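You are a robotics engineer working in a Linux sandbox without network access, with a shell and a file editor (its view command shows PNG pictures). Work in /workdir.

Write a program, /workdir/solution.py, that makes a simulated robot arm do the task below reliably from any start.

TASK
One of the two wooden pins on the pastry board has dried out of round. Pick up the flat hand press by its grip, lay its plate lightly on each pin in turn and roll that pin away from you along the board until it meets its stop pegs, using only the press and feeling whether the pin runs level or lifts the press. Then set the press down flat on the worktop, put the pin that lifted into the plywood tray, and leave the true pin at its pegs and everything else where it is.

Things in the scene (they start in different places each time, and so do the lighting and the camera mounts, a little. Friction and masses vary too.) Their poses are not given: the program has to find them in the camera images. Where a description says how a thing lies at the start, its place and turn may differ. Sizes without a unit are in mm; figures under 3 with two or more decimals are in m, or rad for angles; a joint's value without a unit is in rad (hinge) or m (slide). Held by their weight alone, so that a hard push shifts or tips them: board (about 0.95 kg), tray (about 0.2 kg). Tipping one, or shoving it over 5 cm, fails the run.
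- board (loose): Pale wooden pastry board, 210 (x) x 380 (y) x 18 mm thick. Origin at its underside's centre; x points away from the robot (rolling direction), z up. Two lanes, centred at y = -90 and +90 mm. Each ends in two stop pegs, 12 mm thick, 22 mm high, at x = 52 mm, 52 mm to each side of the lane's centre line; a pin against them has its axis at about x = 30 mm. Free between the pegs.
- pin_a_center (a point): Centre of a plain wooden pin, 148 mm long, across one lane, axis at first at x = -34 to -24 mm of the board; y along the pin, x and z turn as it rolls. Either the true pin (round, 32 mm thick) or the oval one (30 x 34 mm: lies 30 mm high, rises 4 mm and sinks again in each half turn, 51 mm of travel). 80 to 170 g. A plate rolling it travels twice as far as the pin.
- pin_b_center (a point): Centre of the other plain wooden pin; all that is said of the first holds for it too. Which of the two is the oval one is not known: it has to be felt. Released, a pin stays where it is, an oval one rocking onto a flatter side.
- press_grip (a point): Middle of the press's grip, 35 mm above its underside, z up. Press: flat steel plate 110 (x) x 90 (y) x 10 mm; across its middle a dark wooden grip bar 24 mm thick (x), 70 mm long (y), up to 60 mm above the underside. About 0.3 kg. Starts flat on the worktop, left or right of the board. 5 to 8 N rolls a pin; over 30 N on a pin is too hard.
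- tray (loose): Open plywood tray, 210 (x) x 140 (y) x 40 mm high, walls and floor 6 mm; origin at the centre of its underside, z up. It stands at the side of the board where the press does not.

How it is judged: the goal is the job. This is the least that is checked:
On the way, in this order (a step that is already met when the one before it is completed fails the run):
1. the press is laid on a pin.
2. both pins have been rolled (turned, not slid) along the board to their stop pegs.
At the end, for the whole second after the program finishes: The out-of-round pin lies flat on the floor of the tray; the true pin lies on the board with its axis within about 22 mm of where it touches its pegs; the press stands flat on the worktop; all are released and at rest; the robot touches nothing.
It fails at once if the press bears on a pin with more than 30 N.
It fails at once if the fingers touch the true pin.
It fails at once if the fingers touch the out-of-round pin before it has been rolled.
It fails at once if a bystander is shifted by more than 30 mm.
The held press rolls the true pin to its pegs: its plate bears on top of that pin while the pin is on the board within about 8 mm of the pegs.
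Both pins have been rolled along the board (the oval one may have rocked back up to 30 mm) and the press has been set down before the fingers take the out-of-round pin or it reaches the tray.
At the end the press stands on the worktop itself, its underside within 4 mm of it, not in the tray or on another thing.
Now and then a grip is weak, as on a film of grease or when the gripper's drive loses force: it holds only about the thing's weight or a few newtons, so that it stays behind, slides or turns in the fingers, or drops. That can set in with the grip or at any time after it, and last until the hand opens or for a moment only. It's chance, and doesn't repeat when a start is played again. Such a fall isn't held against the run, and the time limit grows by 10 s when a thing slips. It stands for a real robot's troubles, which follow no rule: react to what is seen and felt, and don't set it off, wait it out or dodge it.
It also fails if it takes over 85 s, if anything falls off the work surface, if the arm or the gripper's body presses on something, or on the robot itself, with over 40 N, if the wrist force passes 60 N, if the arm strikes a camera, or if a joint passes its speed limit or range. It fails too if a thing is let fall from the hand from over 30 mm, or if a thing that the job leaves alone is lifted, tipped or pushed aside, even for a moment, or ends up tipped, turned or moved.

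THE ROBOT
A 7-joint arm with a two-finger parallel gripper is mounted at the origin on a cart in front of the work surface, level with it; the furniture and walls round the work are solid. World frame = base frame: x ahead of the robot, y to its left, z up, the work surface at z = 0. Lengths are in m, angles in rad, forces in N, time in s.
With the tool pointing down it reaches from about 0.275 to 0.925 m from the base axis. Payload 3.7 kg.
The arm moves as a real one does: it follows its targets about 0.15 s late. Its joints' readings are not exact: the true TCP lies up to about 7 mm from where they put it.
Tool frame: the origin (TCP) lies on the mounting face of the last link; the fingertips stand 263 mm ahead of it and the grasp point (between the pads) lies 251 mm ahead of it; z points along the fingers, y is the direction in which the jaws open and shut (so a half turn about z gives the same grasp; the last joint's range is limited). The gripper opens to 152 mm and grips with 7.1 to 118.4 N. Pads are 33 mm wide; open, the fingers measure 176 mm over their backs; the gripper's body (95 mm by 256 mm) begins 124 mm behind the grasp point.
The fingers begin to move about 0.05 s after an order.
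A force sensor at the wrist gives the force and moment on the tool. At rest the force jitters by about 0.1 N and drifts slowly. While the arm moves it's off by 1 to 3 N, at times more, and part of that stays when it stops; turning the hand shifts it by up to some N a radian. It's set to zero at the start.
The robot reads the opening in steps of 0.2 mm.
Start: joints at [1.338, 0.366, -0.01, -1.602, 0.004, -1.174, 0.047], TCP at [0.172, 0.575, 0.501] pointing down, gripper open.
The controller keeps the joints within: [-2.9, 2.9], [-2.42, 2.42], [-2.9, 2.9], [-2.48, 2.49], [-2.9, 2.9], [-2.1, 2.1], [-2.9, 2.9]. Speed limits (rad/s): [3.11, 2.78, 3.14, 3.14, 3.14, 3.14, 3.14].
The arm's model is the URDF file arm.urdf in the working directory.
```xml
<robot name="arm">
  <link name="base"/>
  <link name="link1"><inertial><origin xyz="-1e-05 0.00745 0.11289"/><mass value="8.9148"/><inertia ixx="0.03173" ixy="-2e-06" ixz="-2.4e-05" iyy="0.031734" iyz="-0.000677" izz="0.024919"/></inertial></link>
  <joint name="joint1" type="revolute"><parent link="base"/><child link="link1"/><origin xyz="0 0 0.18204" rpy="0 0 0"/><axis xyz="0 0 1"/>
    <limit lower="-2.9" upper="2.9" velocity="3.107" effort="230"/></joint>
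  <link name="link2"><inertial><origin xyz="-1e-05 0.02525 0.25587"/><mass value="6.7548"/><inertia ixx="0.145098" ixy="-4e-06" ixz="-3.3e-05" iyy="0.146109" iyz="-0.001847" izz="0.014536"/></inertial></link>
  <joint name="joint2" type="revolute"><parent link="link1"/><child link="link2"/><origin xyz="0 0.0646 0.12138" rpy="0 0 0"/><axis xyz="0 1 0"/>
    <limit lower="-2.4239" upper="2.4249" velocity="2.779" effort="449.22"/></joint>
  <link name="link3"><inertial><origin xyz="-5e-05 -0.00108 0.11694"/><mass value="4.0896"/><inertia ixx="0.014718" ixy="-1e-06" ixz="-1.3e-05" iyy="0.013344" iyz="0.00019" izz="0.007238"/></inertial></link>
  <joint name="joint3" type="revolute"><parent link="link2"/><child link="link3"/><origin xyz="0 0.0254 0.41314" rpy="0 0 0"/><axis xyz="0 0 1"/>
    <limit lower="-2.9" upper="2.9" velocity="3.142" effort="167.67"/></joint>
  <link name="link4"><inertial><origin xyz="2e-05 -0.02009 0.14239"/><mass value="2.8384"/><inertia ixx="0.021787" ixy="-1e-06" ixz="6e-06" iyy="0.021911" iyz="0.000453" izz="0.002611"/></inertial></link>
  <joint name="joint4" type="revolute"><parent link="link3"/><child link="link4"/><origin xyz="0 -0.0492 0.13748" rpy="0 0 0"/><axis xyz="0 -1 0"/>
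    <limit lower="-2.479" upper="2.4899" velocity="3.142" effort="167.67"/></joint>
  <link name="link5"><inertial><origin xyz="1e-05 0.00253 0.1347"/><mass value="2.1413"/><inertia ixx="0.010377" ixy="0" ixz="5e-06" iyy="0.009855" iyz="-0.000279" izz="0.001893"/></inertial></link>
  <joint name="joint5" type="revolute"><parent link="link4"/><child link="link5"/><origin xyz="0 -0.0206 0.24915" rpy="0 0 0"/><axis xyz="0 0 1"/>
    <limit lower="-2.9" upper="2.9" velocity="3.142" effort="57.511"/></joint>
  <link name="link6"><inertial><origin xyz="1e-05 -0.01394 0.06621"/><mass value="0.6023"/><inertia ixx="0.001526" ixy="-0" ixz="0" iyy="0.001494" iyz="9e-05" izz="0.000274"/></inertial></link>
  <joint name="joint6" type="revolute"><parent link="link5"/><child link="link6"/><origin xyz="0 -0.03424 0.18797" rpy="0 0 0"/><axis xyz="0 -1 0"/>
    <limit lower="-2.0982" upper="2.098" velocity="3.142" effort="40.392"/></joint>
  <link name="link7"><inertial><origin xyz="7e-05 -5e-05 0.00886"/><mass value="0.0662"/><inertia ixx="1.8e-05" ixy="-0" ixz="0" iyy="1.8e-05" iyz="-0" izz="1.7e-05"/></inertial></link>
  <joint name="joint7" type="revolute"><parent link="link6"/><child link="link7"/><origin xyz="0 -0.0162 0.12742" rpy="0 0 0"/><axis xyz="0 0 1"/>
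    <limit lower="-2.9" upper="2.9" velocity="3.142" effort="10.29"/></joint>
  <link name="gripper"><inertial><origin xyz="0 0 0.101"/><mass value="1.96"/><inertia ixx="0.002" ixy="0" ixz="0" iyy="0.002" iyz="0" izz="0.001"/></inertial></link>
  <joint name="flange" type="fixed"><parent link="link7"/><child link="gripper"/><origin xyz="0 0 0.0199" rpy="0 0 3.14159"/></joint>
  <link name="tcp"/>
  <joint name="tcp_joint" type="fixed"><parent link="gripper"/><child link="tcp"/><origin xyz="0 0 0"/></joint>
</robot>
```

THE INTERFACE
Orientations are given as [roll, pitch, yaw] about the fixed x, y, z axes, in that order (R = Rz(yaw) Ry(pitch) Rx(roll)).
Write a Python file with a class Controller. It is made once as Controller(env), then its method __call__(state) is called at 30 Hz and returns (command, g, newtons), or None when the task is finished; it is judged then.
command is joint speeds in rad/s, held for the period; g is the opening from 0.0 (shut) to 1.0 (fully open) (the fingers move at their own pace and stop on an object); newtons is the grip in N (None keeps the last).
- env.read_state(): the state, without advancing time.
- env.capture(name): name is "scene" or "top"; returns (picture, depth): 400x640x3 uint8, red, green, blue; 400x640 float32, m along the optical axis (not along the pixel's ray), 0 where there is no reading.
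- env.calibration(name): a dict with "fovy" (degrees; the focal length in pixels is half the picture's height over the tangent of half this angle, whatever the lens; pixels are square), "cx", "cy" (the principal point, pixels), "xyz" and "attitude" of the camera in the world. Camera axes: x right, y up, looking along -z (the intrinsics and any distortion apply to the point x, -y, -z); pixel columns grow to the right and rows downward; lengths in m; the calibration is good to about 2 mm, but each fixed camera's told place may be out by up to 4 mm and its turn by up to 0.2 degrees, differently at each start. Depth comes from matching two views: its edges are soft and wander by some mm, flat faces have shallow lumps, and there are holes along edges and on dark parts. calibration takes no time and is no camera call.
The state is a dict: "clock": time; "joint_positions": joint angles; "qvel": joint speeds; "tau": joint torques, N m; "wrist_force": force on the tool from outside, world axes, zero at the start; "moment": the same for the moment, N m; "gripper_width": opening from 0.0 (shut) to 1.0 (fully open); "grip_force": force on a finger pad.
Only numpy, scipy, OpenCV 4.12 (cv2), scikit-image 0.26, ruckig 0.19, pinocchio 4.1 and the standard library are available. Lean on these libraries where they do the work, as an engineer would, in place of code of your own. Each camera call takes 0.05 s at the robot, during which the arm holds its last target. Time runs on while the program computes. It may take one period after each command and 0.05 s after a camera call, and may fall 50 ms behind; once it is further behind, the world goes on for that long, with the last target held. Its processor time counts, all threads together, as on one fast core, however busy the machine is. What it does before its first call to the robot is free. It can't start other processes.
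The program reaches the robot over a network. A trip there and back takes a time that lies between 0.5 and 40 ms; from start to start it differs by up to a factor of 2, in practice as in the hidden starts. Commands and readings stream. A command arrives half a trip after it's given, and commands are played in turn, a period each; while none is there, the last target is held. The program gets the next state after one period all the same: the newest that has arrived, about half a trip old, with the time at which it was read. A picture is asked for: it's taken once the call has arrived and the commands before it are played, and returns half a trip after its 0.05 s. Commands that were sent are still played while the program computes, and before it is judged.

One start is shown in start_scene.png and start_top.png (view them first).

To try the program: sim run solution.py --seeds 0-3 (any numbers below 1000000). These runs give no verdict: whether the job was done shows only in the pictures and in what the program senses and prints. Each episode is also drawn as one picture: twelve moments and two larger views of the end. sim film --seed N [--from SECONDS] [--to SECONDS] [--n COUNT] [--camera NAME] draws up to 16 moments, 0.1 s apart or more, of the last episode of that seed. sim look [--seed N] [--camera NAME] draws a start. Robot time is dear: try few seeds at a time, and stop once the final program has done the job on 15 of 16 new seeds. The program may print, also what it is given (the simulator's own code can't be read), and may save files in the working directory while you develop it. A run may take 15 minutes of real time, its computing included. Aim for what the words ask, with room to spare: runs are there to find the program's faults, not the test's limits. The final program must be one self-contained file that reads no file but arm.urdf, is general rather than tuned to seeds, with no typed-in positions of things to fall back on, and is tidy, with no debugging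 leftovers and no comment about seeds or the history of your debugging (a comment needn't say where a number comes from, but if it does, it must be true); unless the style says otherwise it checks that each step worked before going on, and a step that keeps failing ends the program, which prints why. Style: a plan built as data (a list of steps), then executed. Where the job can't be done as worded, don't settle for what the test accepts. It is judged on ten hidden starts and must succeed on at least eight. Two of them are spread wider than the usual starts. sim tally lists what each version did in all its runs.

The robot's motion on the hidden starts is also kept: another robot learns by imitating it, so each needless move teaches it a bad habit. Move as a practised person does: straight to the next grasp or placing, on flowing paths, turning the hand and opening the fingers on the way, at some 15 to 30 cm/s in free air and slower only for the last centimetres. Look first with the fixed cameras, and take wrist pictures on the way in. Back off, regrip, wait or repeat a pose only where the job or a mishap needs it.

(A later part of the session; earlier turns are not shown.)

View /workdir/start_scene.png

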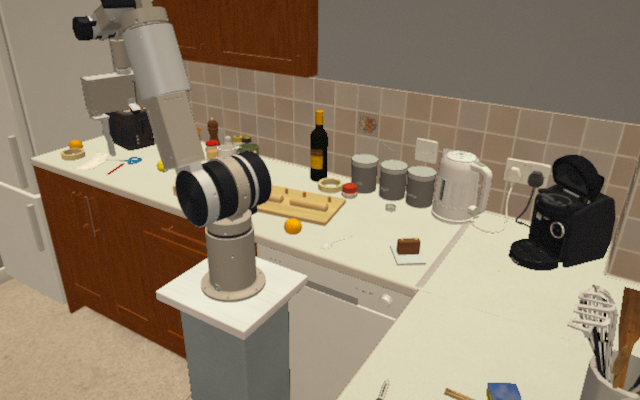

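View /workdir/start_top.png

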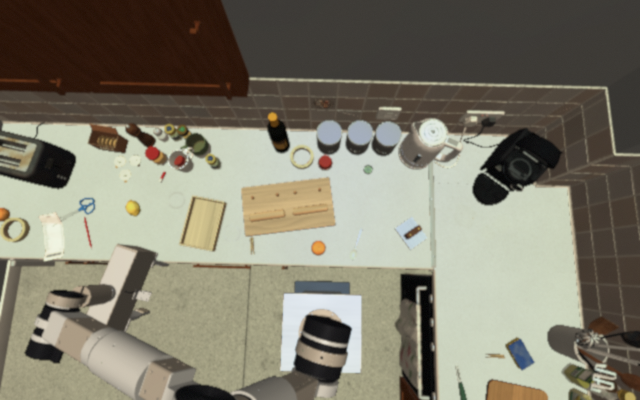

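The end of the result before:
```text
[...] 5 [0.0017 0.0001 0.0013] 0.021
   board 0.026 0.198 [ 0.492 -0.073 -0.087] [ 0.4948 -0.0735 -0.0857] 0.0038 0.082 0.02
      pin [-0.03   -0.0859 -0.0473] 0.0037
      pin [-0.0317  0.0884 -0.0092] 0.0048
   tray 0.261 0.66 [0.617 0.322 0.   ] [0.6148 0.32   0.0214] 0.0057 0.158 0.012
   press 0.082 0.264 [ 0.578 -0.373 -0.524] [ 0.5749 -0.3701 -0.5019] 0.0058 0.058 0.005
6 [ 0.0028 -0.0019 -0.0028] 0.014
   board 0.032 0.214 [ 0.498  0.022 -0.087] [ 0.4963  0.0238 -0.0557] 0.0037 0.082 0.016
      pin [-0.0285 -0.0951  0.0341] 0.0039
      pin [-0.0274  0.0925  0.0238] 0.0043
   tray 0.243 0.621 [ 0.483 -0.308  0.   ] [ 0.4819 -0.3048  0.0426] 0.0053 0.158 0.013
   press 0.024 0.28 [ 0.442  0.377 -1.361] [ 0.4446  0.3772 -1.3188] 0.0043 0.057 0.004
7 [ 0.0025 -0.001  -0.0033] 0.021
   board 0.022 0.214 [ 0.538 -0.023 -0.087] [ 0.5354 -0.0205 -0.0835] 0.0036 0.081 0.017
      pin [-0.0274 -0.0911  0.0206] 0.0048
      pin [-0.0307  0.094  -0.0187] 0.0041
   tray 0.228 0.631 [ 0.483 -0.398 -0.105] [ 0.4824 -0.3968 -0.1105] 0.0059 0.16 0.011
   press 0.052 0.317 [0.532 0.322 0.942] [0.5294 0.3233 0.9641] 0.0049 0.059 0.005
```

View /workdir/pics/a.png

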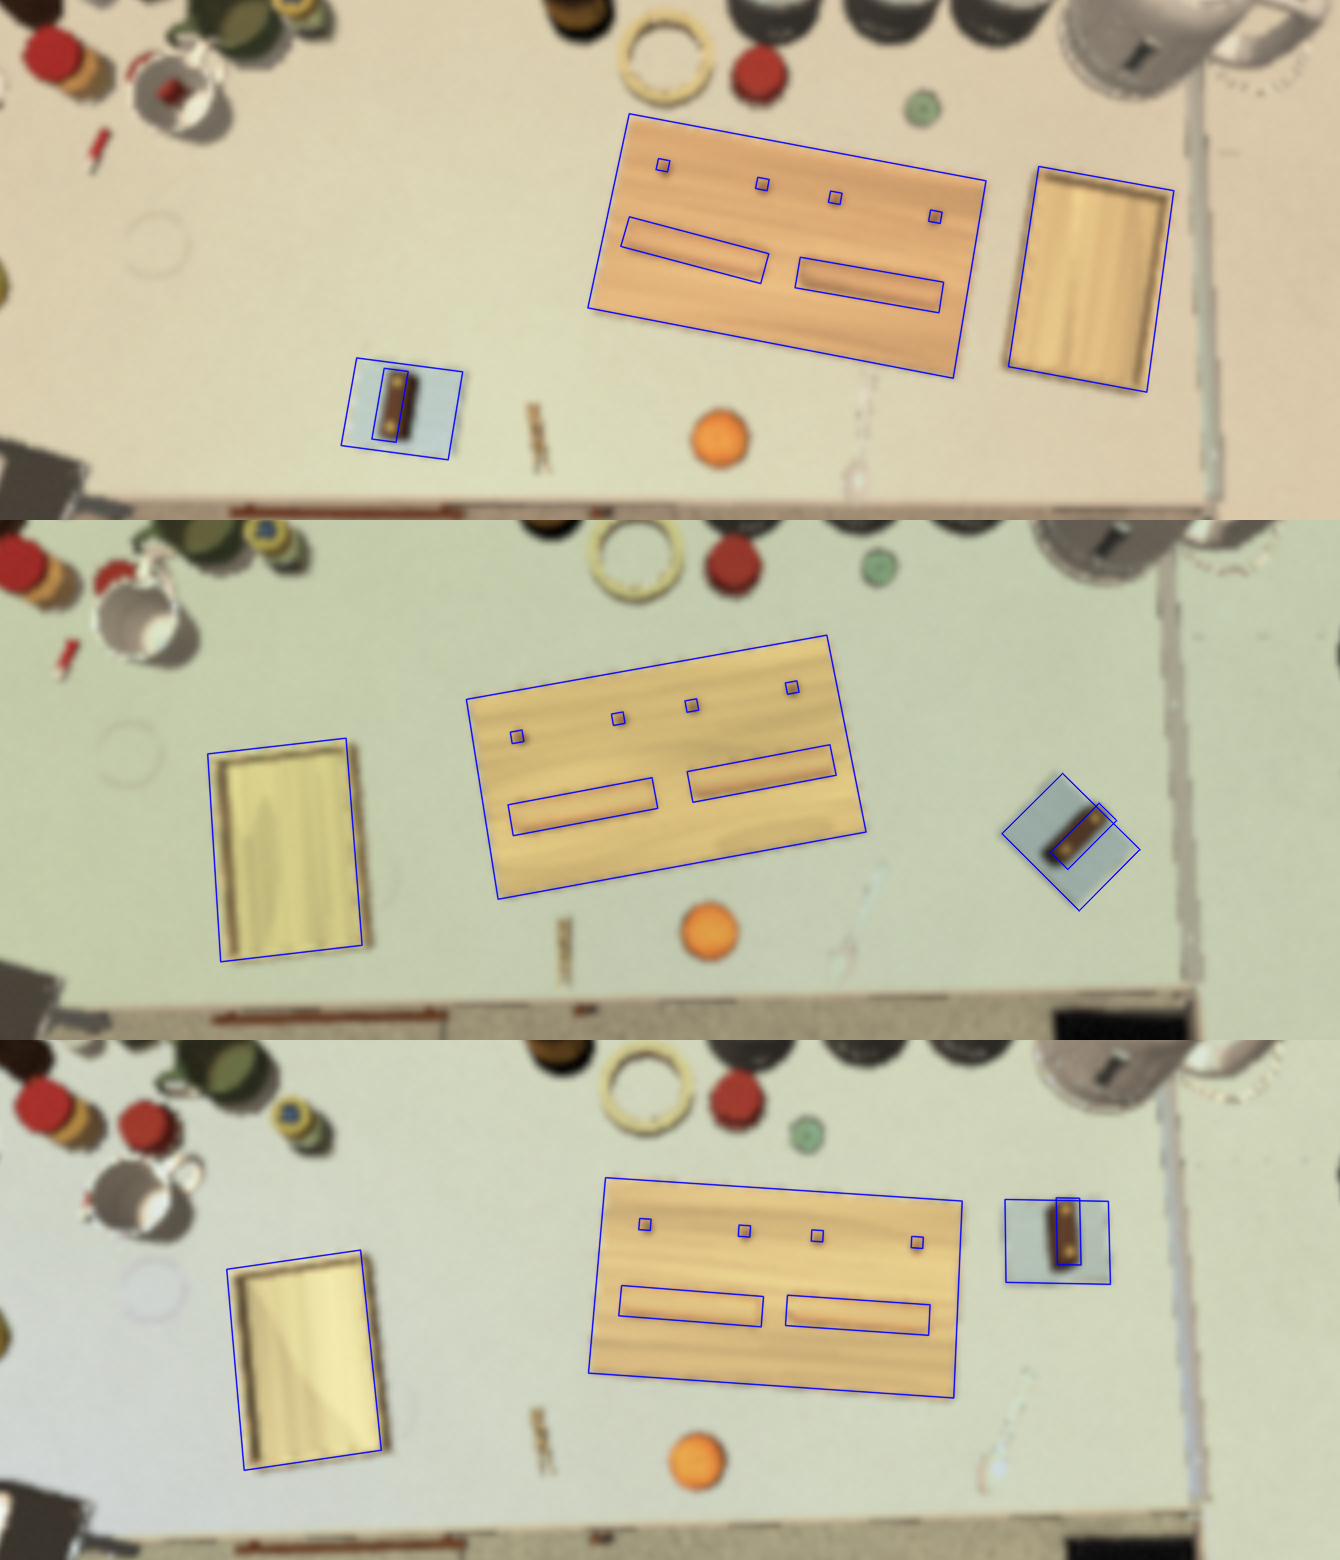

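```bash
cd /workdir; sed '/^if __name__/,$d' perc.py > exp1.py; cat >> exp1.py <<'E'
import pinocchio as pin, pickle, time, os
from ruckig import Ruckig, InputParameter, Trajectory
DT=1/30
class Arm:
    def __init__(s):
        s.m=pin.buildModelFromUrdf('arm.urdf');s.d=s.m.createData()
        t=s.m.frames[s.m.getFrameId('tcp')]
        s.f=s.m.addFrame(pin.Frame('g',t.parentJoint,t.placement*pin.SE3(np.eye(3),np.array([0,0,.251])),pin.FrameType.OP_FRAME));s.d=s.m.createData()
    def fk(s,q):
        pin.framesForwardKinematics(s.m,s.d,q);return s.d.oMf[s.f].copy()
    def ik(s,q,p):
        c,n=np.cos(p[3]),np.sin(p[3]);R=np.array([[-n,c,0],[c,n,0],[0,0,-1.]])
        q=q.copy();k=[0,1,3,4,5,6]
        for _ in range(3):
            M=s.fk(q);e=np.r_[p[:3]-M.translation,pin.log3(R@M.rotation.T)]
            J=pin.computeFrameJacobian(s.m,s.d,q,s.f,pin.LOCAL_WORLD_ALIGNED)
            q[k]+=np.linalg.solve(J[:,k],e)
        return q
class Controller:
    def __init__(s,env):
        s.env=env;s.arm=Arm();s.g=1;s.N=60;s.log=[];s.tag='';s.run=s.main();s.q=None
    def __call__(s,st):
        s.st=st
        if s.q is None:
            s.q=st['joint_positions'].copy();M=s.arm.fk(s.q);s.p=np.r_[M.translation,np.arctan2(M.rotation[1,1],M.rotation[0,1])]
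        s.x=s.arm.fk(st['joint_positions']).translation;s.F=st['wrist_force']
        try: next(s.run)
        except StopIteration:
            pickle.dump(s.log,open(f'data/log_{s.id}.pkl','wb'));print(s.id);return None
        q=s.arm.ik(s.q,s.p);v=(q-s.q)/DT;s.q=q
        s.log.append(dict(st,x=s.x,p=s.p.copy(),tag=s.tag,qc=q))
        return v,s.g,s.N
    def go(s,p,v=.25):
        p=np.array(p);a=s.p.copy();T=max(np.linalg.norm((p-a)[:3])/v*1.5,abs(p-a)[3]*1.2,.6);n=int(T/DT)
        for i in range(1,n+1):
            u=i/n;s.p=a+(p-a)*(10*u**3-15*u**4+6*u**5);yield
    def wait(s,t):
        for _ in range(int(t/DT)):yield
    def main(s):
        P,_=cloud(s.env.calibration('top'),[s.env.capture('top')[1] for _ in range(2)]);H=hmap(P)
        b=refine(P,BOARD+PINS,search(H,BOARD+PINS,np.radians(np.arange(-40,41,5)))[1])[0]
        pr=refine(P,PRESS,search(H,PRESS,np.radians(np.arange(-90,90,12)))[1])[0]
        s.id=f'{b[0]*1000:.0f}_{b[1]*1000:.0f}';print(b,pr)
        yaw=(pr[2]+np.pi/2+.3)%np.pi-np.pi/2-.3
        s.g=.5;s.tag='go'
        yield from s.go([.45,.3,.2,yaw/2]);yield from s.go([pr[0],pr[1],.12,yaw]);yield from s.go([pr[0],pr[1],.032,yaw],.1)
        yield from s.wait(.3);s.tag='close';s.g=0;yield from s.wait(1.2)
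        s.tag='lift';yield from s.go([pr[0],pr[1],.12,yaw],.15);yield from s.wait(.5)
        ex=np.array([np.cos(b[2]),np.sin(b[2])]);ey=np.array([-ex[1],ex[0]])
        for y in(.09,-.09):
            s.tag='carry';a=b[:2]-.06*ex+y*ey
            yield from s.go([*a,.12,b[2]]);yield from s.go([*a,.09,b[2]],.1);yield from s.wait(.5)
            F0=s.F.copy();s.tag='touch'
            while s.F[2]-F0[2]<3 and s.p[2]>.06:
                s.p[2]-=.005*DT;yield
            s.tag='hold';yield from s.wait(.7)
            s.tag='roll';d=0
            while d<.135:
                d+=.015*DT;s.p[:2]+=ex*.015*DT;e=s.F[2]-F0[2]-6
                s.p[2]+=np.clip(e*.0003,-.004,.01)*DT
                if e>14:break
                yield
            yield from s.wait(.3);s.tag='up';yield from s.go(s.p+[0,0,.035,0],.1)
        s.tag='back';yield from s.go([pr[0],pr[1],.12,yaw]);yield from s.go([pr[0],pr[1],.036,yaw],.1);yield from s.wait(.3)
        F0=s.F.copy();s.tag='set'
        while s.F[2]-F0[2]<3 and s.p[2]>.02:
            s.p[2]-=.005*DT;yield
        yield from s.wait(.5);s.g=.5;s.tag='open';yield from s.wait(.7);yield from s.go(s.p+[0,0,.1,0],.1)
E
sim run exp1.py --seeds 3; ls data; python3 -c "import matplotlib"
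```

```text
seed 3: ran (31.92 s, 0.18 s of it while the program computed)
  peaks (forces smoothed over 0.04 s; joint_speed as a share of its limit): {'wrist_N': 43.09, 'joint_speed': 0.37}
  printed:
    [0.5156088  0.00598861 0.04561473] [ 0.46270328 -0.29727567 -1.57108499]
    516_6
seed 3 drawn, picture: /workdir/pics/film_9_3.png
1 run
log_516_6.pkl
s0.pkl
s1.pkl
s2.pkl
s3.pkl
s4.pkl
s5.pkl
s6.pkl
s7.pkl
Traceback (most recent call last):
  File "<string>", line 1, in <module>
    import matplotlib
ModuleNotFoundError: No module named 'matplotlib'
```

```bash
cd /workdir; cat > plot.py <<'E'
import numpy as np, cv2, pickle, sys
COL=[(0,0,220),(0,150,0),(220,0,0),(0,150,200),(150,0,150)]
def plot(t,panels,tags,path,W=1500,h=210):
    img=np.full((h*len(panels)+20,W,3),255,'u1');X=lambda a:(60+(a-t[0])/(t[-1]-t[0])*(W-70))
    for k,(name,ys) in enumerate(panels):
        ys=np.array(ys,float).reshape(len(t),-1);lo,hi=np.nanmin(ys),np.nanmax(ys)+1e-6
        Y=lambda a:k*h+h-8-(a-lo)/(hi-lo)*(h-20)
        st=10**np.floor(np.log10((hi-lo)/2.5));st*=[1,2,5][int((hi-lo)/st>8)+int((hi-lo)/st>16)]
        for g in np.arange(np.ceil(lo/st)*st,hi,st):
            cv2.line(img,(60,int(Y(g))),(W,int(Y(g))),(225,225,225));cv2.putText(img,f'{g:.4g}' if abs(g)>1e-9 else '0',(2,int(Y(g))+4),0,.4,(0,0,0))
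        for j in range(ys.shape[1]):cv2.polylines(img,[(np.c_[X(t),Y(np.nan_to_num(ys[:,j],nan=lo))]*8).astype('i4')],False,COL[j%5],1,cv2.LINE_AA,3)
        cv2.putText(img,name,(70,k*h+24),0,.5,(0,0,0));cv2.line(img,(0,k*h),(W,k*h),(0,0,0))
    n=0
    for i in range(len(t)):
        if i==0 or tags[i]!=tags[i-1]:
            cv2.line(img,(int(X(t[i])),0),(int(X(t[i])),img.shape[0]-20),(190,190,190));cv2.putText(img,tags[i],(int(X(t[i]))+2,h+40+12*(n%4)),0,.35,(90,90,90));n+=1
    for g in range(int(t[0])+1,int(t[-1])+1):cv2.putText(img,str(g),(int(X(g))-5,img.shape[0]-5),0,.4,(0,0,0))
    cv2.imwrite(path,img)
def load(f,a=0,b=999):
    L=[l for l in pickle.load(open(f,'rb')) if a<=l['clock']<=b]
    return {k:np.array([l[k] for l in L]) for k in L[0]}
if __name__=='__main__':
    L=load(sys.argv[1],*map(float,sys.argv[2:4]))
    plot(L['clock'],[('F xyz=rgb',L['wrist_force']),('z cmd, act mm',np.c_[L['p'][:,2],L['x'][:,2]]*1e3),('act-cmd mm',(L['x']-L['p'][:,:3])*1e3),('M',L['moment']),('width mm, gripF',np.c_[L['gripper_width']*152,L['grip_force']]),('speed',np.linalg.norm(np.gradient(L['x'],L['clock']+np.arange(len(L['clock']))*1e-6,axis=0),axis=1).clip(0,.6))],L['tag'],sys.argv[4] if len(sys.argv)>4 else 'pics/p.png')
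E
python3 plot.py data/log_516_6.pkl; python3 plot.py data/log_516_6.pkl 11 27 pics/q.png
```

View /workdir/pics/p.png

View /workdir/pics/film_9_3.png

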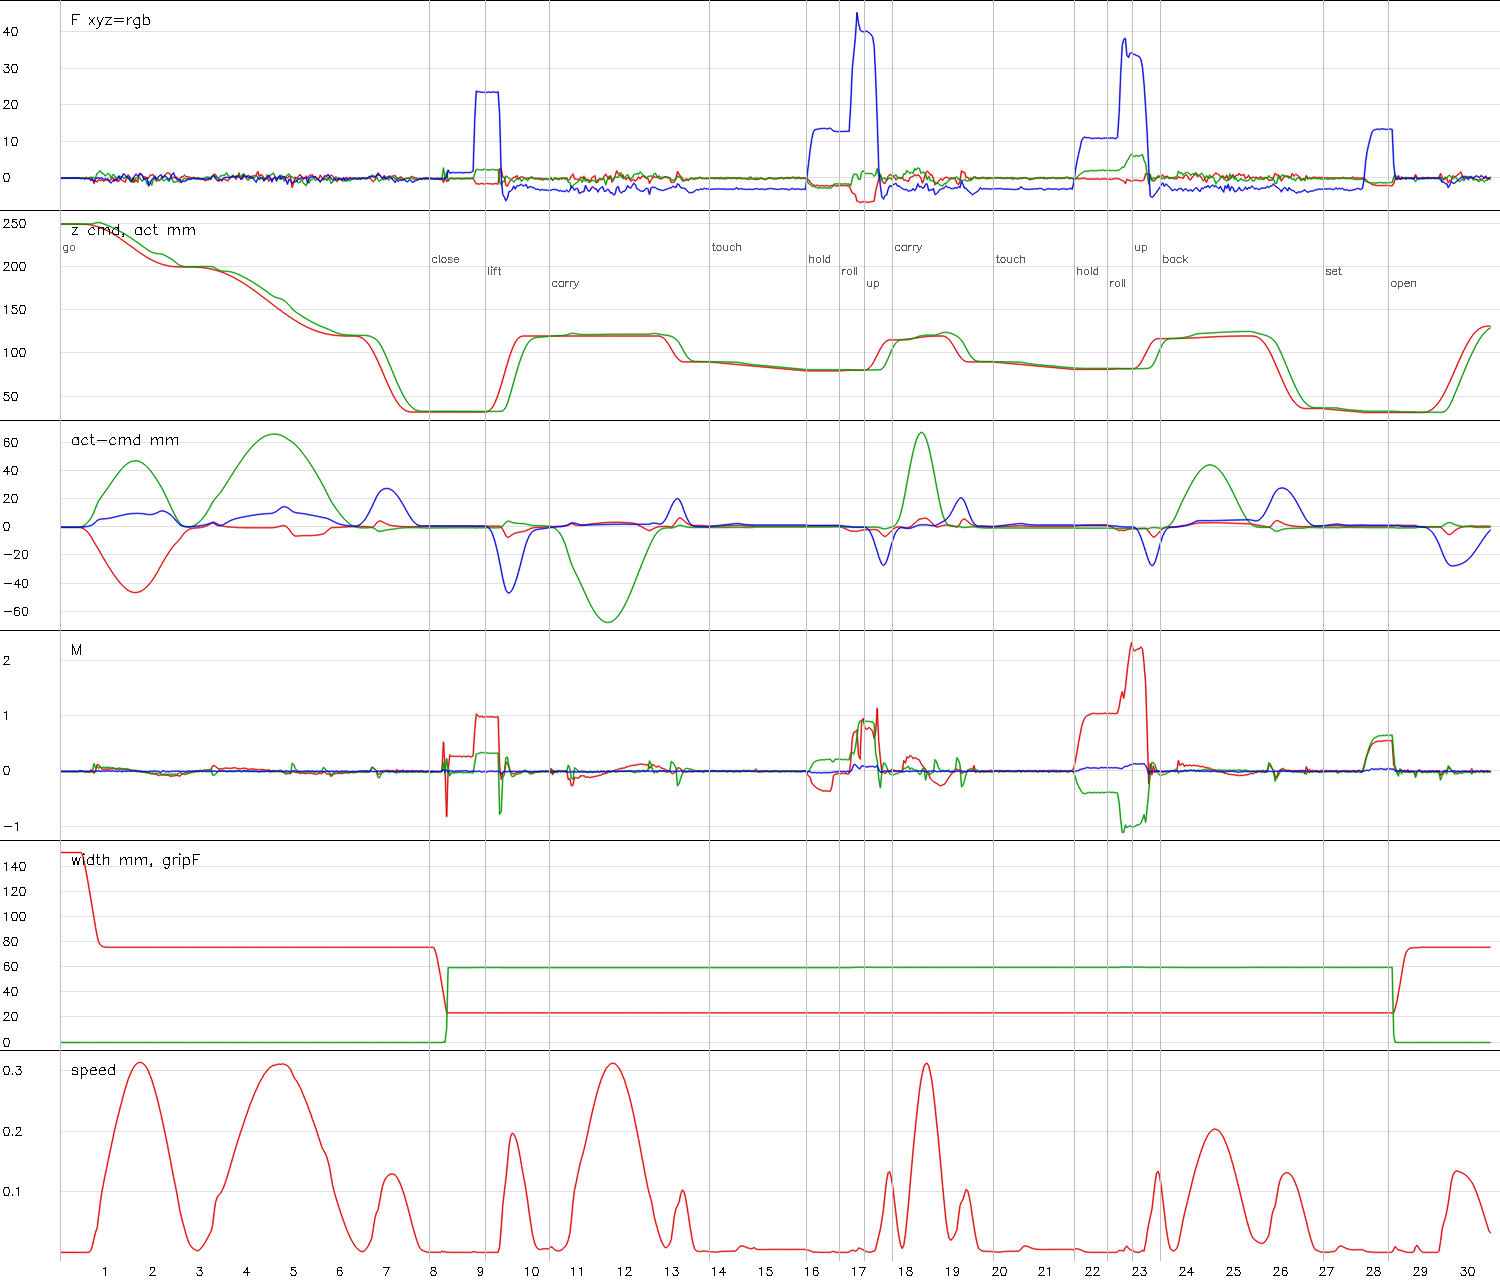

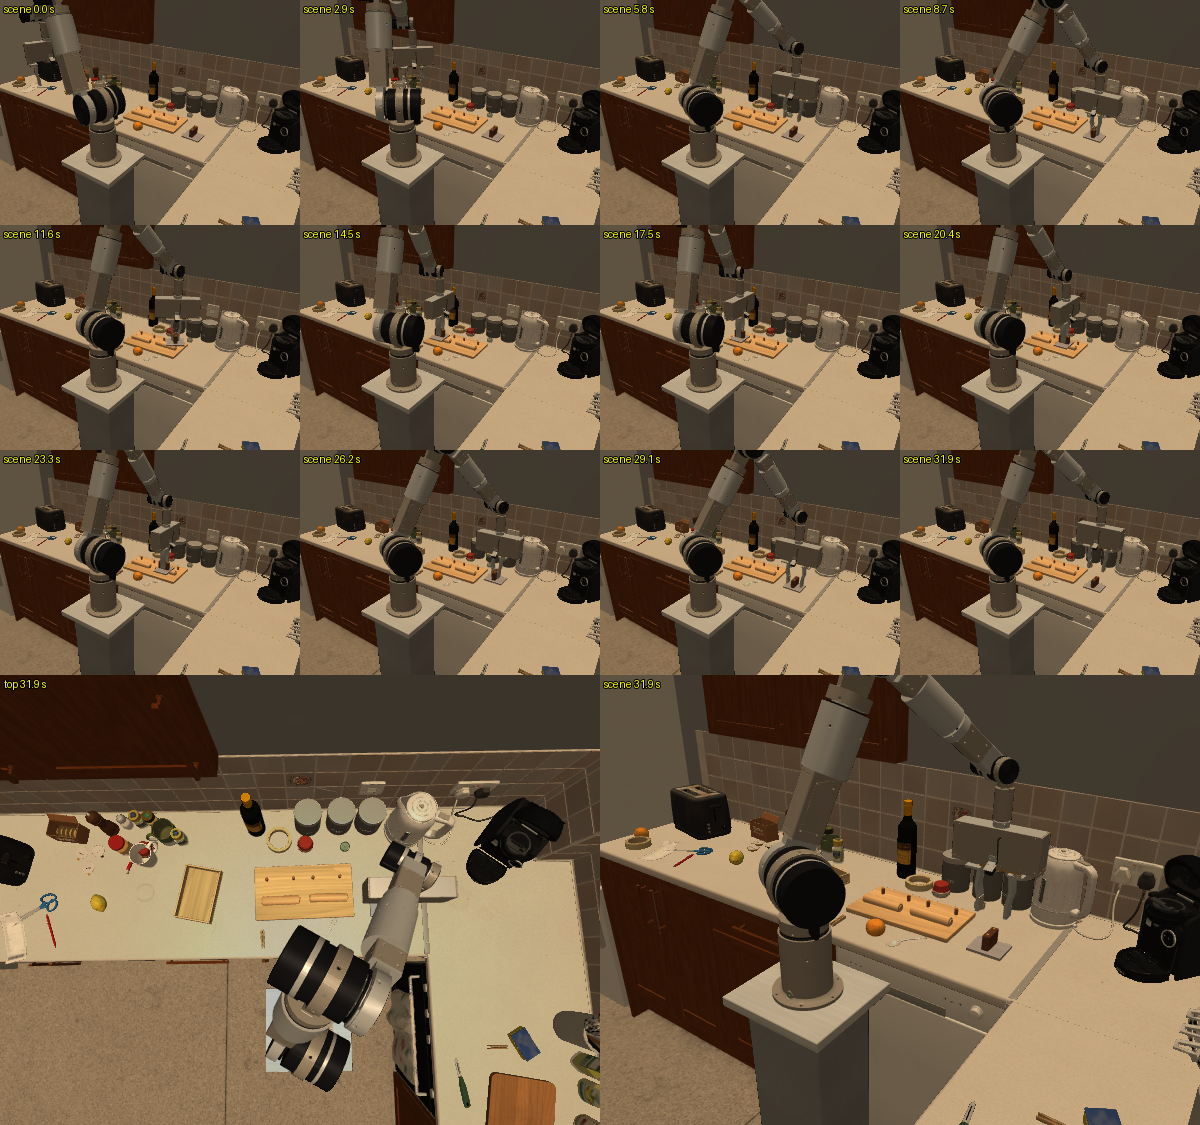

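```bash
cd /workdir; cat > pj.py <<'E'
from plot import *
L=load(sys.argv[1],*map(float,sys.argv[2:4]))
e=(L['joint_positions']-L['qc'])*1e3
q0=L['qc'][0]
P=[('F',L['wrist_force']),('z',np.c_[L['p'][:,2],L['x'][:,2]]*1e3)]
for j in (1,3,5):P.append((f'q{j+1} cmd act mrad',np.c_[L['qc'][:,j]-q0[j],L['joint_positions'][:,j]-q0[j]]*1e3))
P.append(('tau 2,4,6',L['tau'][:,[1,3,5]]-L['tau'][0,[1,3,5]]))
P.append(('err 1,3,5,7',e[:,[0,2,4,6]]))
plot(L['clock'],P,L['tag'],sys.argv[4],h=190)
E
python3 pj.py data/log_516_6.pkl 13.6 17.55 pics/p.png; python3 - <<'E'
from plot import *
np.set_printoptions(linewidth=200,suppress=True,precision=2)
for a,b in((7.4,9.5),(13.5,17.7)):
  L=load('data/log_516_6.pkl',a,b)
  for i in range(0,len(L['clock']),2 if a<10 else 2):print(f"{L['clock'][i]:.3f}",L['tag'][i],(L['joint_positions'][i]-L['qc'][i])*1e3,(L['x'][i]-L['p'][i,:3])*1e3,L['wrist_force'][i],L['tau'][i,[1,3,5]])
E
```

View /workdir/pics/p.png

```text
7.417 go [  0.01 -15.24   0.04   7.07  -0.91 -22.28   0.39] [ 0.34 -0.31 10.32] [-0.07 -0.03 -1.  ] [-24.45   2.55   2.48]
7.483 go [  0.01  -9.72   0.04   4.73  -0.67 -14.39   0.26] [ 0.33 -0.26  6.63] [ 0.28 -0.01 -0.58] [-26.     2.47   2.44]
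7.550 go [ 0.01 -5.27  0.05  2.91 -0.48 -7.95  0.15] [ 0.36 -0.26  3.69] [ 0.16 -0.3  -1.  ] [-26.43   2.37   2.4 ]
7.617 go [ 0.01 -2.54  0.05  1.78 -0.35 -3.75  0.07] [ 0.45 -0.29  1.88] [-0.06 -0.22 -0.59] [-25.46   2.24   2.4 ]
7.683 go [ 0.01 -1.37  0.04  1.21 -0.28 -1.55  0.03] [ 0.57 -0.35  1.08] [-0.22 -0.17 -0.18] [-22.92   2.04   2.42]
7.750 go [ 0.02 -1.16  0.04  1.02 -0.24 -0.58  0.01] [ 0.74 -0.44  0.92] [-0.03 -0.16 -0.08] [-20.2    1.83   2.43]
7.817 go [ 0.02 -1.17  0.04  0.98 -0.22 -0.18  0.  ] [ 0.85 -0.5   0.91] [ 0.02 -0.26  0.05] [-20.23   1.7    2.43]
7.883 close [ 0.01 -1.17  0.04  0.92 -0.19 -0.04 -0.  ] [ 0.86 -0.5   0.89] [-0.01 -0.24  0.09] [-19.76   1.7    2.44]
7.950 close [ 0.01 -1.16  0.04  0.89 -0.18  0.01 -0.  ] [ 0.85 -0.49  0.88] [-0.13 -0.17 -0.09] [-19.07   1.72   2.45]
8.017 close [ 0.02 -1.16  0.04  0.85 -0.17  0.02 -0.01] [ 0.84 -0.48  0.87] [-0.11 -0.23 -0.14] [-18.28   1.72   2.45]
8.083 close [ 0.02 -1.16  0.04  0.83 -0.17  0.02 -0.01] [ 0.82 -0.47  0.86] [-0.03 -0.32 -0.24] [-17.44   1.71   2.45]
8.150 close [ 0.01 -1.17  0.04  0.81 -0.17  0.02 -0.01] [ 0.81 -0.47  0.86] [-0.04 -0.26 -0.21] [-16.59   1.72   2.45]
8.217 close [ 0.01 -1.18  0.03  0.82  0.12  0.02 -0.  ] [ 0.84 -0.41  0.86] [-0.06 -0.32  0.  ] [-15.74   1.69   2.45]
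8.283 close [ 0.01 -1.17  0.03  0.83  0.1   0.01 -0.03] [ 0.84 -0.42  0.86] [-0.56 -0.84  2.22] [-14.86   1.69   2.45]
8.350 close [ 0.02 -1.18  0.04  0.82  0.13 -0.   -0.04] [ 0.84 -0.39  0.86] [-0.   -0.1   1.42] [-13.97   1.69   2.45]
8.417 close [ 0.01 -1.18  0.04  0.82  0.12 -0.   -0.04] [ 0.84 -0.4   0.86] [-0.09 -0.16  1.45] [-13.09   1.69   2.45]
8.483 close [ 0.02 -1.17  0.05  0.83  0.13 -0.01 -0.05] [ 0.85 -0.4   0.86] [-0.04 -0.13  1.49] [-12.21   1.69   2.45]
8.550 close [ 0.02 -1.17  0.04  0.82  0.13 -0.01 -0.04] [ 0.84 -0.4   0.86] [-0.09 -0.26  1.46] [-11.32   1.69   2.44]
8.617 close [ 0.02 -1.17  0.04  0.82  0.12 -0.   -0.04] [ 0.84 -0.4   0.86] [-0.2  -0.03  1.4 ] [-10.44   1.69   2.45]
8.683 close [ 0.02 -1.17  0.04  0.82  0.13 -0.   -0.05] [ 0.84 -0.4   0.86] [-0.12 -0.    1.53] [-9.56  1.68  2.45]
8.750 close [ 0.01 -1.17  0.05  0.82  0.12 -0.   -0.05] [ 0.84 -0.4   0.86] [-0.   -0.18  1.55] [-8.67  1.69  2.45]
8.817 close [ 0.02 -1.16  0.04  0.83  0.12 -0.01 -0.04] [ 0.84 -0.4   0.85] [-0.05 -0.11  1.89] [-10.09   1.68   2.45]
8.883 close [ 0.03 -0.95  0.01  0.99  0.1  -0.17 -0.04] [ 0.83 -0.41  0.78] [-1.57  2.36 23.84] [-10.15   1.68   2.45]
8.950 close [ 0.04 -0.96  0.01  0.99  0.1  -0.17 -0.04] [ 0.83 -0.41  0.78] [-1.65  2.3  23.65] [-9.93  1.69  2.45]
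9.017 close [ 0.04 -0.95  0.02  0.99  0.09 -0.17 -0.04] [ 0.83 -0.41  0.78] [-1.53  2.26 23.52] [-9.94  1.69  2.45]
9.083 lift [ 0.04 -0.88  0.01  0.96  0.1  -0.07 -0.04] [ 0.83 -0.41  0.74] [-1.49  2.37 23.53] [-9.93  1.68  2.46]
9.150 lift [ 0.04  0.79  0.02  0.35  0.15  2.21 -0.08] [ 0.83 -0.4  -0.35] [-1.55  2.25 23.58] [-9.94  1.69  2.45]
9.217 lift [ 0.03  6.11  0.01 -1.64  0.3   9.53 -0.22] [ 0.83 -0.41 -3.81] [-1.62  2.36 23.51] [-11.52   1.85   2.34]
9.283 lift [ 0.02 15.85  0.01 -5.45  0.57 23.07 -0.46] [  0.83  -0.41 -10.2 ] [-1.48  2.25 23.52] [-24.57   3.24   1.39]
9.350 lift [ -0.    29.64   0.01 -11.23   0.95  42.63  -0.8 ] [  0.83  -0.41 -19.39] [-1.62  2.36 23.62] [-60.37   7.37  -1.59]
9.417 lift [ -0.05  46.11   0.06 -18.97   1.39  65.41  -1.15] [  0.3   -0.08 -30.65] [ 2.43 -1.81  0.17] [-109.48   15.35   -4.85]
9.483 lift [ -0.09  59.9    0.07 -28.18   1.85  78.17  -1.57] [ -3.73   2.27 -40.93] [ 0.23 -0.96 -5.2 ] [-137.55   30.07   -3.28]
13.517 carry [-0.21 -0.05 -0.    3.17 -1.63 -3.27  0.04] [ 1.18 -0.2   0.96] [-0.2  -0.24 -3.87] [-17.81   4.17   2.43]
13.583 carry [-0.12  0.22 -0.01  2.26 -1.64 -1.4   0.01] [ 1.19 -0.16  0.59] [-0.13 -0.01 -3.16] [-14.63   3.43   2.43]
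13.650 carry [-0.03  0.23 -0.01  1.86 -1.63 -0.56 -0.  ] [ 1.23 -0.11  0.47] [ 0.24  0.14 -3.19] [-17.47   3.11   2.41]
13.717 carry [ 0.02  0.23 -0.    1.56 -1.64 -0.24 -0.01] [ 1.14 -0.11  0.39] [-0.09 -0.01 -3.13] [-19.57   3.14   2.44]
13.783 carry [ 0.04  0.22 -0.    1.32 -1.64 -0.13 -0.01] [ 1.01 -0.14  0.32] [-0.1  -0.14 -2.92] [-21.35   3.16   2.45]
13.850 carry [ 0.05  0.23 -0.    1.15 -1.64 -0.07 -0.  ] [ 0.91 -0.16  0.27] [-0.09 -0.14 -2.99] [-22.97   3.15   2.46]
13.917 touch [ 0.05 -0.32 -0.    1.33 -1.65 -0.88  0.01] [ 0.84 -0.18  0.57] [-0.01  0.06 -3.04] [-24.53   3.15   2.46]
13.983 touch [ 0.05 -0.86  0.    1.54 -1.66 -1.69  0.02] [ 0.78 -0.19  0.88] [-0.16  0.06 -3.01] [-25.36   3.09   2.47]
14.050 touch [ 0.06 -1.4   0.    1.7  -1.68 -2.24  0.04] [ 0.8  -0.19  1.18] [-0.11  0.07 -2.92] [-23.78   3.02   2.47]
14.117 touch [ 0.05 -1.95 -0.    1.76 -1.69 -2.48  0.05] [ 0.86 -0.18  1.44] [-0.1   0.17 -3.  ] [-21.18   3.05   2.47]
14.183 touch [ 0.06 -2.49 -0.    1.75 -1.7  -2.58  0.07] [ 0.93 -0.16  1.69] [-0.2   0.08 -3.03] [-17.79   3.08   2.48]
14.250 touch [ 0.06 -3.04 -0.    1.74 -1.71 -2.62  0.07] [ 1.02 -0.14  1.94] [-0.08  0.12 -3.09] [-13.55   3.09   2.48]
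14.317 touch [ 0.06 -3.58 -0.    1.72 -1.73 -2.64  0.08] [ 1.12 -0.11  2.19] [-0.03  0.   -2.98] [-8.43  3.08  2.48]
14.383 touch [ 0.06 -4.13 -0.    1.71 -1.74 -2.64  0.09] [ 1.23 -0.08  2.44] [-0.02  0.09 -2.99] [-2.4   3.08  2.48]
14.450 touch [ 0.07 -4.65 -0.01  1.71 -1.76 -2.65  0.11] [ 1.33 -0.05  2.67] [-0.16  0.06 -2.62] [1.23 3.04 2.49]
14.517 touch [ 0.07 -4.26 -0.    1.74 -1.77 -2.62  0.12] [ 1.29 -0.07  2.51] [-0.09  0.1  -2.89] [-4.1   2.93  2.46]
14.583 touch [ 0.06 -3.5  -0.01  1.71 -1.78 -2.64  0.13] [ 1.11 -0.13  2.15] [-0.08 -0.13 -2.99] [-6.78  3.04  2.48]
14.650 touch [ 0.06 -2.9  -0.    1.68 -1.8  -2.65  0.15] [ 0.95 -0.17  1.86] [-0.13 -0.22 -3.1 ] [-7.46  3.04  2.48]
14.717 touch [ 0.07 -2.55 -0.    1.67 -1.81 -2.65  0.16] [ 0.88 -0.19  1.69] [-0.35  0.12 -3.02] [-7.27  3.01  2.47]
14.783 touch [ 0.07 -2.39 -0.    1.68 -1.82 -2.64  0.18] [ 0.86 -0.2   1.63] [-0.18 -0.09 -3.1 ] [-6.87  2.96  2.47]
14.850 touch [ 0.07 -2.36 -0.    1.7  -0.37 -2.62  0.18] [0.72 0.14 1.57] [-0.36 -0.04 -2.95] [-6.55  2.92  2.47]
14.917 touch [ 0.07 -2.37 -0.01  1.68 -0.2  -2.65  0.2 ] [0.69 0.18 1.56] [-0.22 -0.3  -3.06] [-6.41  2.93  2.47]
14.983 touch [ 0.07 -2.38 -0.    1.69 -0.22 -2.64  0.22] [0.7  0.18 1.57] [-0.08 -0.07 -2.99] [-6.38  2.89  2.47]
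15.050 touch [ 0.07 -2.39 -0.    1.69 -0.23 -2.63 -0.17] [0.71 0.18 1.57] [-0.3  -0.39 -3.11] [-6.39  2.88  2.47]
15.117 touch [ 0.07 -2.4  -0.    1.69 -0.25 -2.64 -0.3 ] [0.71 0.18 1.58] [ 0.02 -0.1  -2.96] [-6.42  2.87  2.47]
15.183 touch [ 0.08 -2.4  -0.    1.68 -0.26 -2.64 -0.28] [0.71 0.17 1.57] [-0.02  0.06 -2.85] [-6.46  2.85  2.47]
15.250 touch [ 0.08 -2.39 -0.    1.69 -0.27 -2.63 -0.27] [0.71 0.17 1.57] [-0.21 -0.   -2.94] [-6.49  2.84  2.47]
15.317 touch [ 0.08 -2.4   0.    1.68 -0.28 -2.63 -0.25] [0.71 0.17 1.57] [-0.19  0.02 -3.07] [-6.52  2.82  2.47]
15.383 touch [ 0.09 -2.4  -0.    1.68 -0.3  -2.64 -0.25] [0.71 0.17 1.57] [ 0.1   0.03 -2.91] [-6.53  2.81  2.46]
15.450 touch [ 0.08 -2.4   0.    1.68 -0.31 -2.64 -0.23] [0.71 0.17 1.57] [-0.21 -0.05 -2.9 ] [-6.56  2.8   2.47]
15.517 touch [ 0.08 -2.4   0.    1.68 -0.33 -2.64 -0.21] [0.72 0.16 1.57] [ 0.13 -0.05 -3.02] [-6.59  2.78  2.47]
15.583 touch [ 0.08 -2.4  -0.    1.68 -0.34 -2.64 -0.21] [0.72 0.16 1.57] [-0.08  0.12 -3.12] [-6.61  2.76  2.46]
15.650 touch [ 0.09 -2.4   0.    1.67 -0.36 -2.64 -0.19] [0.72 0.16 1.57] [ 0.26  0.1  -2.87] [-6.64  2.75  2.47]
15.717 touch [ 0.09 -2.4   0.    1.67 -0.37 -2.64 -0.18] [0.72 0.15 1.57] [ 0.17 -0.12 -3.04] [-6.65  2.74  2.48]
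15.783 touch [ 0.09 -2.4   0.    1.67 -0.38 -2.64 -0.16] [0.73 0.16 1.57] [ 0.2  -0.01 -3.02] [-6.68  2.73  2.48]
15.850 touch [ 0.09 -2.41 -0.    1.67 -0.4  -2.63 -0.15] [0.73 0.15 1.58] [-0.02 -0.02 -3.01] [-6.71  2.7   2.47]
15.917 touch [ 0.1  -2.41 -0.    1.66 -0.42 -2.63 -0.14] [0.72 0.15 1.57] [-0.01 -0.08 -3.06] [-6.73  2.7   2.47]
15.983 hold [ 0.08 -1.96 -0.03  1.6  -0.45 -1.93 -0.13] [0.86 0.15 1.35] [-0.41 -1.52  4.18] [-4.97  1.74  2.59]
16.050 hold [ 0.07 -1.72 -0.06  1.64 -0.48 -1.47 -0.13] [1.02 0.16 1.26] [-1.53 -2.15 10.7 ] [-2.07  1.04  2.87]
16.117 hold [ 0.07 -1.66 -0.07  1.65 -0.49 -1.36 -0.13] [1.06 0.17 1.23] [-2.06 -2.42 13.29] [-0.6   0.81  3.05]
16.183 hold [ 0.07 -1.66 -0.07  1.64 -0.5  -1.27 -0.12] [1.09 0.17 1.23] [-2.01 -2.74 13.43] [-0.54  0.75  3.1 ]
16.250 hold [ 0.07 -1.66 -0.07  1.65 -0.5  -1.23 -0.12] [1.11 0.18 1.23] [-2.09 -2.68 13.55] [-0.56  0.72  3.12]
16.317 hold [ 0.07 -1.66 -0.08  1.65 -0.5  -1.21 -0.12] [1.11 0.17 1.23] [-2.17 -2.64 13.63] [-0.59  0.71  3.14]
16.383 hold [ 0.06 -1.66 -0.08  1.65 -0.5  -1.2  -0.12] [1.12 0.17 1.23] [-2.07 -2.72 13.54] [-0.6   0.7   3.14]
16.450 hold [ 0.06 -1.66 -0.07  1.64 -0.5  -1.21 -0.13] [1.11 0.18 1.23] [-2.11 -2.73 13.65] [-0.6   0.71  3.14]
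16.517 hold [ 0.08 -1.66 -0.05  1.65 -0.47 -1.   -0.13] [1.19 0.22 1.23] [-2.03 -1.71 12.86] [-0.61  0.7   2.94]
16.583 hold [ 0.08 -1.66 -0.05  1.65 -0.47 -0.91 -0.14] [1.22 0.23 1.23] [-2.18 -1.56 12.75] [-0.61  0.7   2.99]
16.650 roll [ 0.32 -2.14 -0.05  0.45 -0.47 -0.22  0.11] [0.72 0.21 1.13] [-2.07 -1.55 12.82] [-0.61  0.7   3.  ]
16.717 roll [ 0.81 -3.13 -0.05 -1.94 -0.48  1.19  0.59] [-0.28  0.16  0.93] [-2.05 -1.58 12.77] [-0.61  0.7   3.  ]
16.783 roll [ 1.29 -4.11 -0.05 -4.33 -0.48  2.6   1.07] [-1.28  0.12  0.73] [-2.03 -1.54 12.78] [3.06 3.26 2.72]
16.850 roll [ 1.77 -5.1  -0.05 -6.72 -0.48  4.01  1.54] [-2.28  0.07  0.54] [-2.08 -1.61 12.81] [8.52 7.93 2.16]
16.917 roll [ 2.02 -4.98 -0.06 -7.82 -0.49  4.88  1.74] [-2.77  0.05  0.19] [-4.08 -0.13 29.83] [ 5.63 13.26  1.45]
16.983 roll [ 2.06 -4.48 -0.04 -7.74 -0.5   4.88  1.09] [-2.83  0.06 -0.02] [-4.57  1.03 38.5 ] [10.79 18.87  0.65]
17.050 roll [ 2.03 -4.19 -0.08 -7.27 -0.53  4.73  0.8 ] [-2.6   0.08 -0.02] [-6.41 -0.34 42.5 ] [12.48 18.95  0.08]
17.117 roll [ 2.07 -3.9  -0.39 -6.58 -0.46  4.75  0.54] [-2.17  0.07  0.04] [-6.55  1.68 40.19] [10.58 19.18 -0.18]
17.183 up [ 2.06 -3.61 -0.5  -6.19 -0.47  4.89  0.43] [-1.89  0.08  0.02] [-6.46  1.44 40.11] [10.37 19.06 -0.28]
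17.250 up [ 2.05 -1.58 -0.54 -7.04 -0.42  7.85  0.35] [-1.8   0.08 -1.16] [-6.63  1.29 40.07] [10.65 19.23 -0.33]
17.317 up [ 2.04  4.15 -0.55 -9.99 -0.28 16.56  0.2 ] [-1.77  0.09 -4.63] [-6.46  1.27 39.39] [ 8.89 19.51 -0.49]
17.383 up [  2.01  13.46  -0.57 -14.85  -0.06  30.88  -0.01] [ -1.65   0.1  -10.32] [-6.27  0.55 36.23] [-6.07 20.66 -1.72]
17.450 up [  1.99  24.84  -0.51 -20.52   0.3   46.4   -0.28] [ -1.99   0.07 -17.23] [-1.89  2.64 15.65] [-43.64  23.33  -2.67]
17.517 up [  1.93  35.89  -0.52 -25.86   0.52  57.21  -0.45] [ -3.71  -0.41 -23.94] [ 1.03  0.92 -2.15] [-95.48  28.09  -3.53]
17.583 up [  1.88  41.3   -0.53 -27.93   0.72  56.91  -0.64] [ -6.14  -1.05 -27.12] [-1.38  0.   -5.72] [-115.34   33.03   -2.63]
17.650 up [  1.87  37.1   -0.54 -24.15   0.83  47.46  -0.75] [ -6.04  -0.98 -24.2 ] [-0.53 -0.57 -4.61] [-101.79   31.41   -2.52]
```

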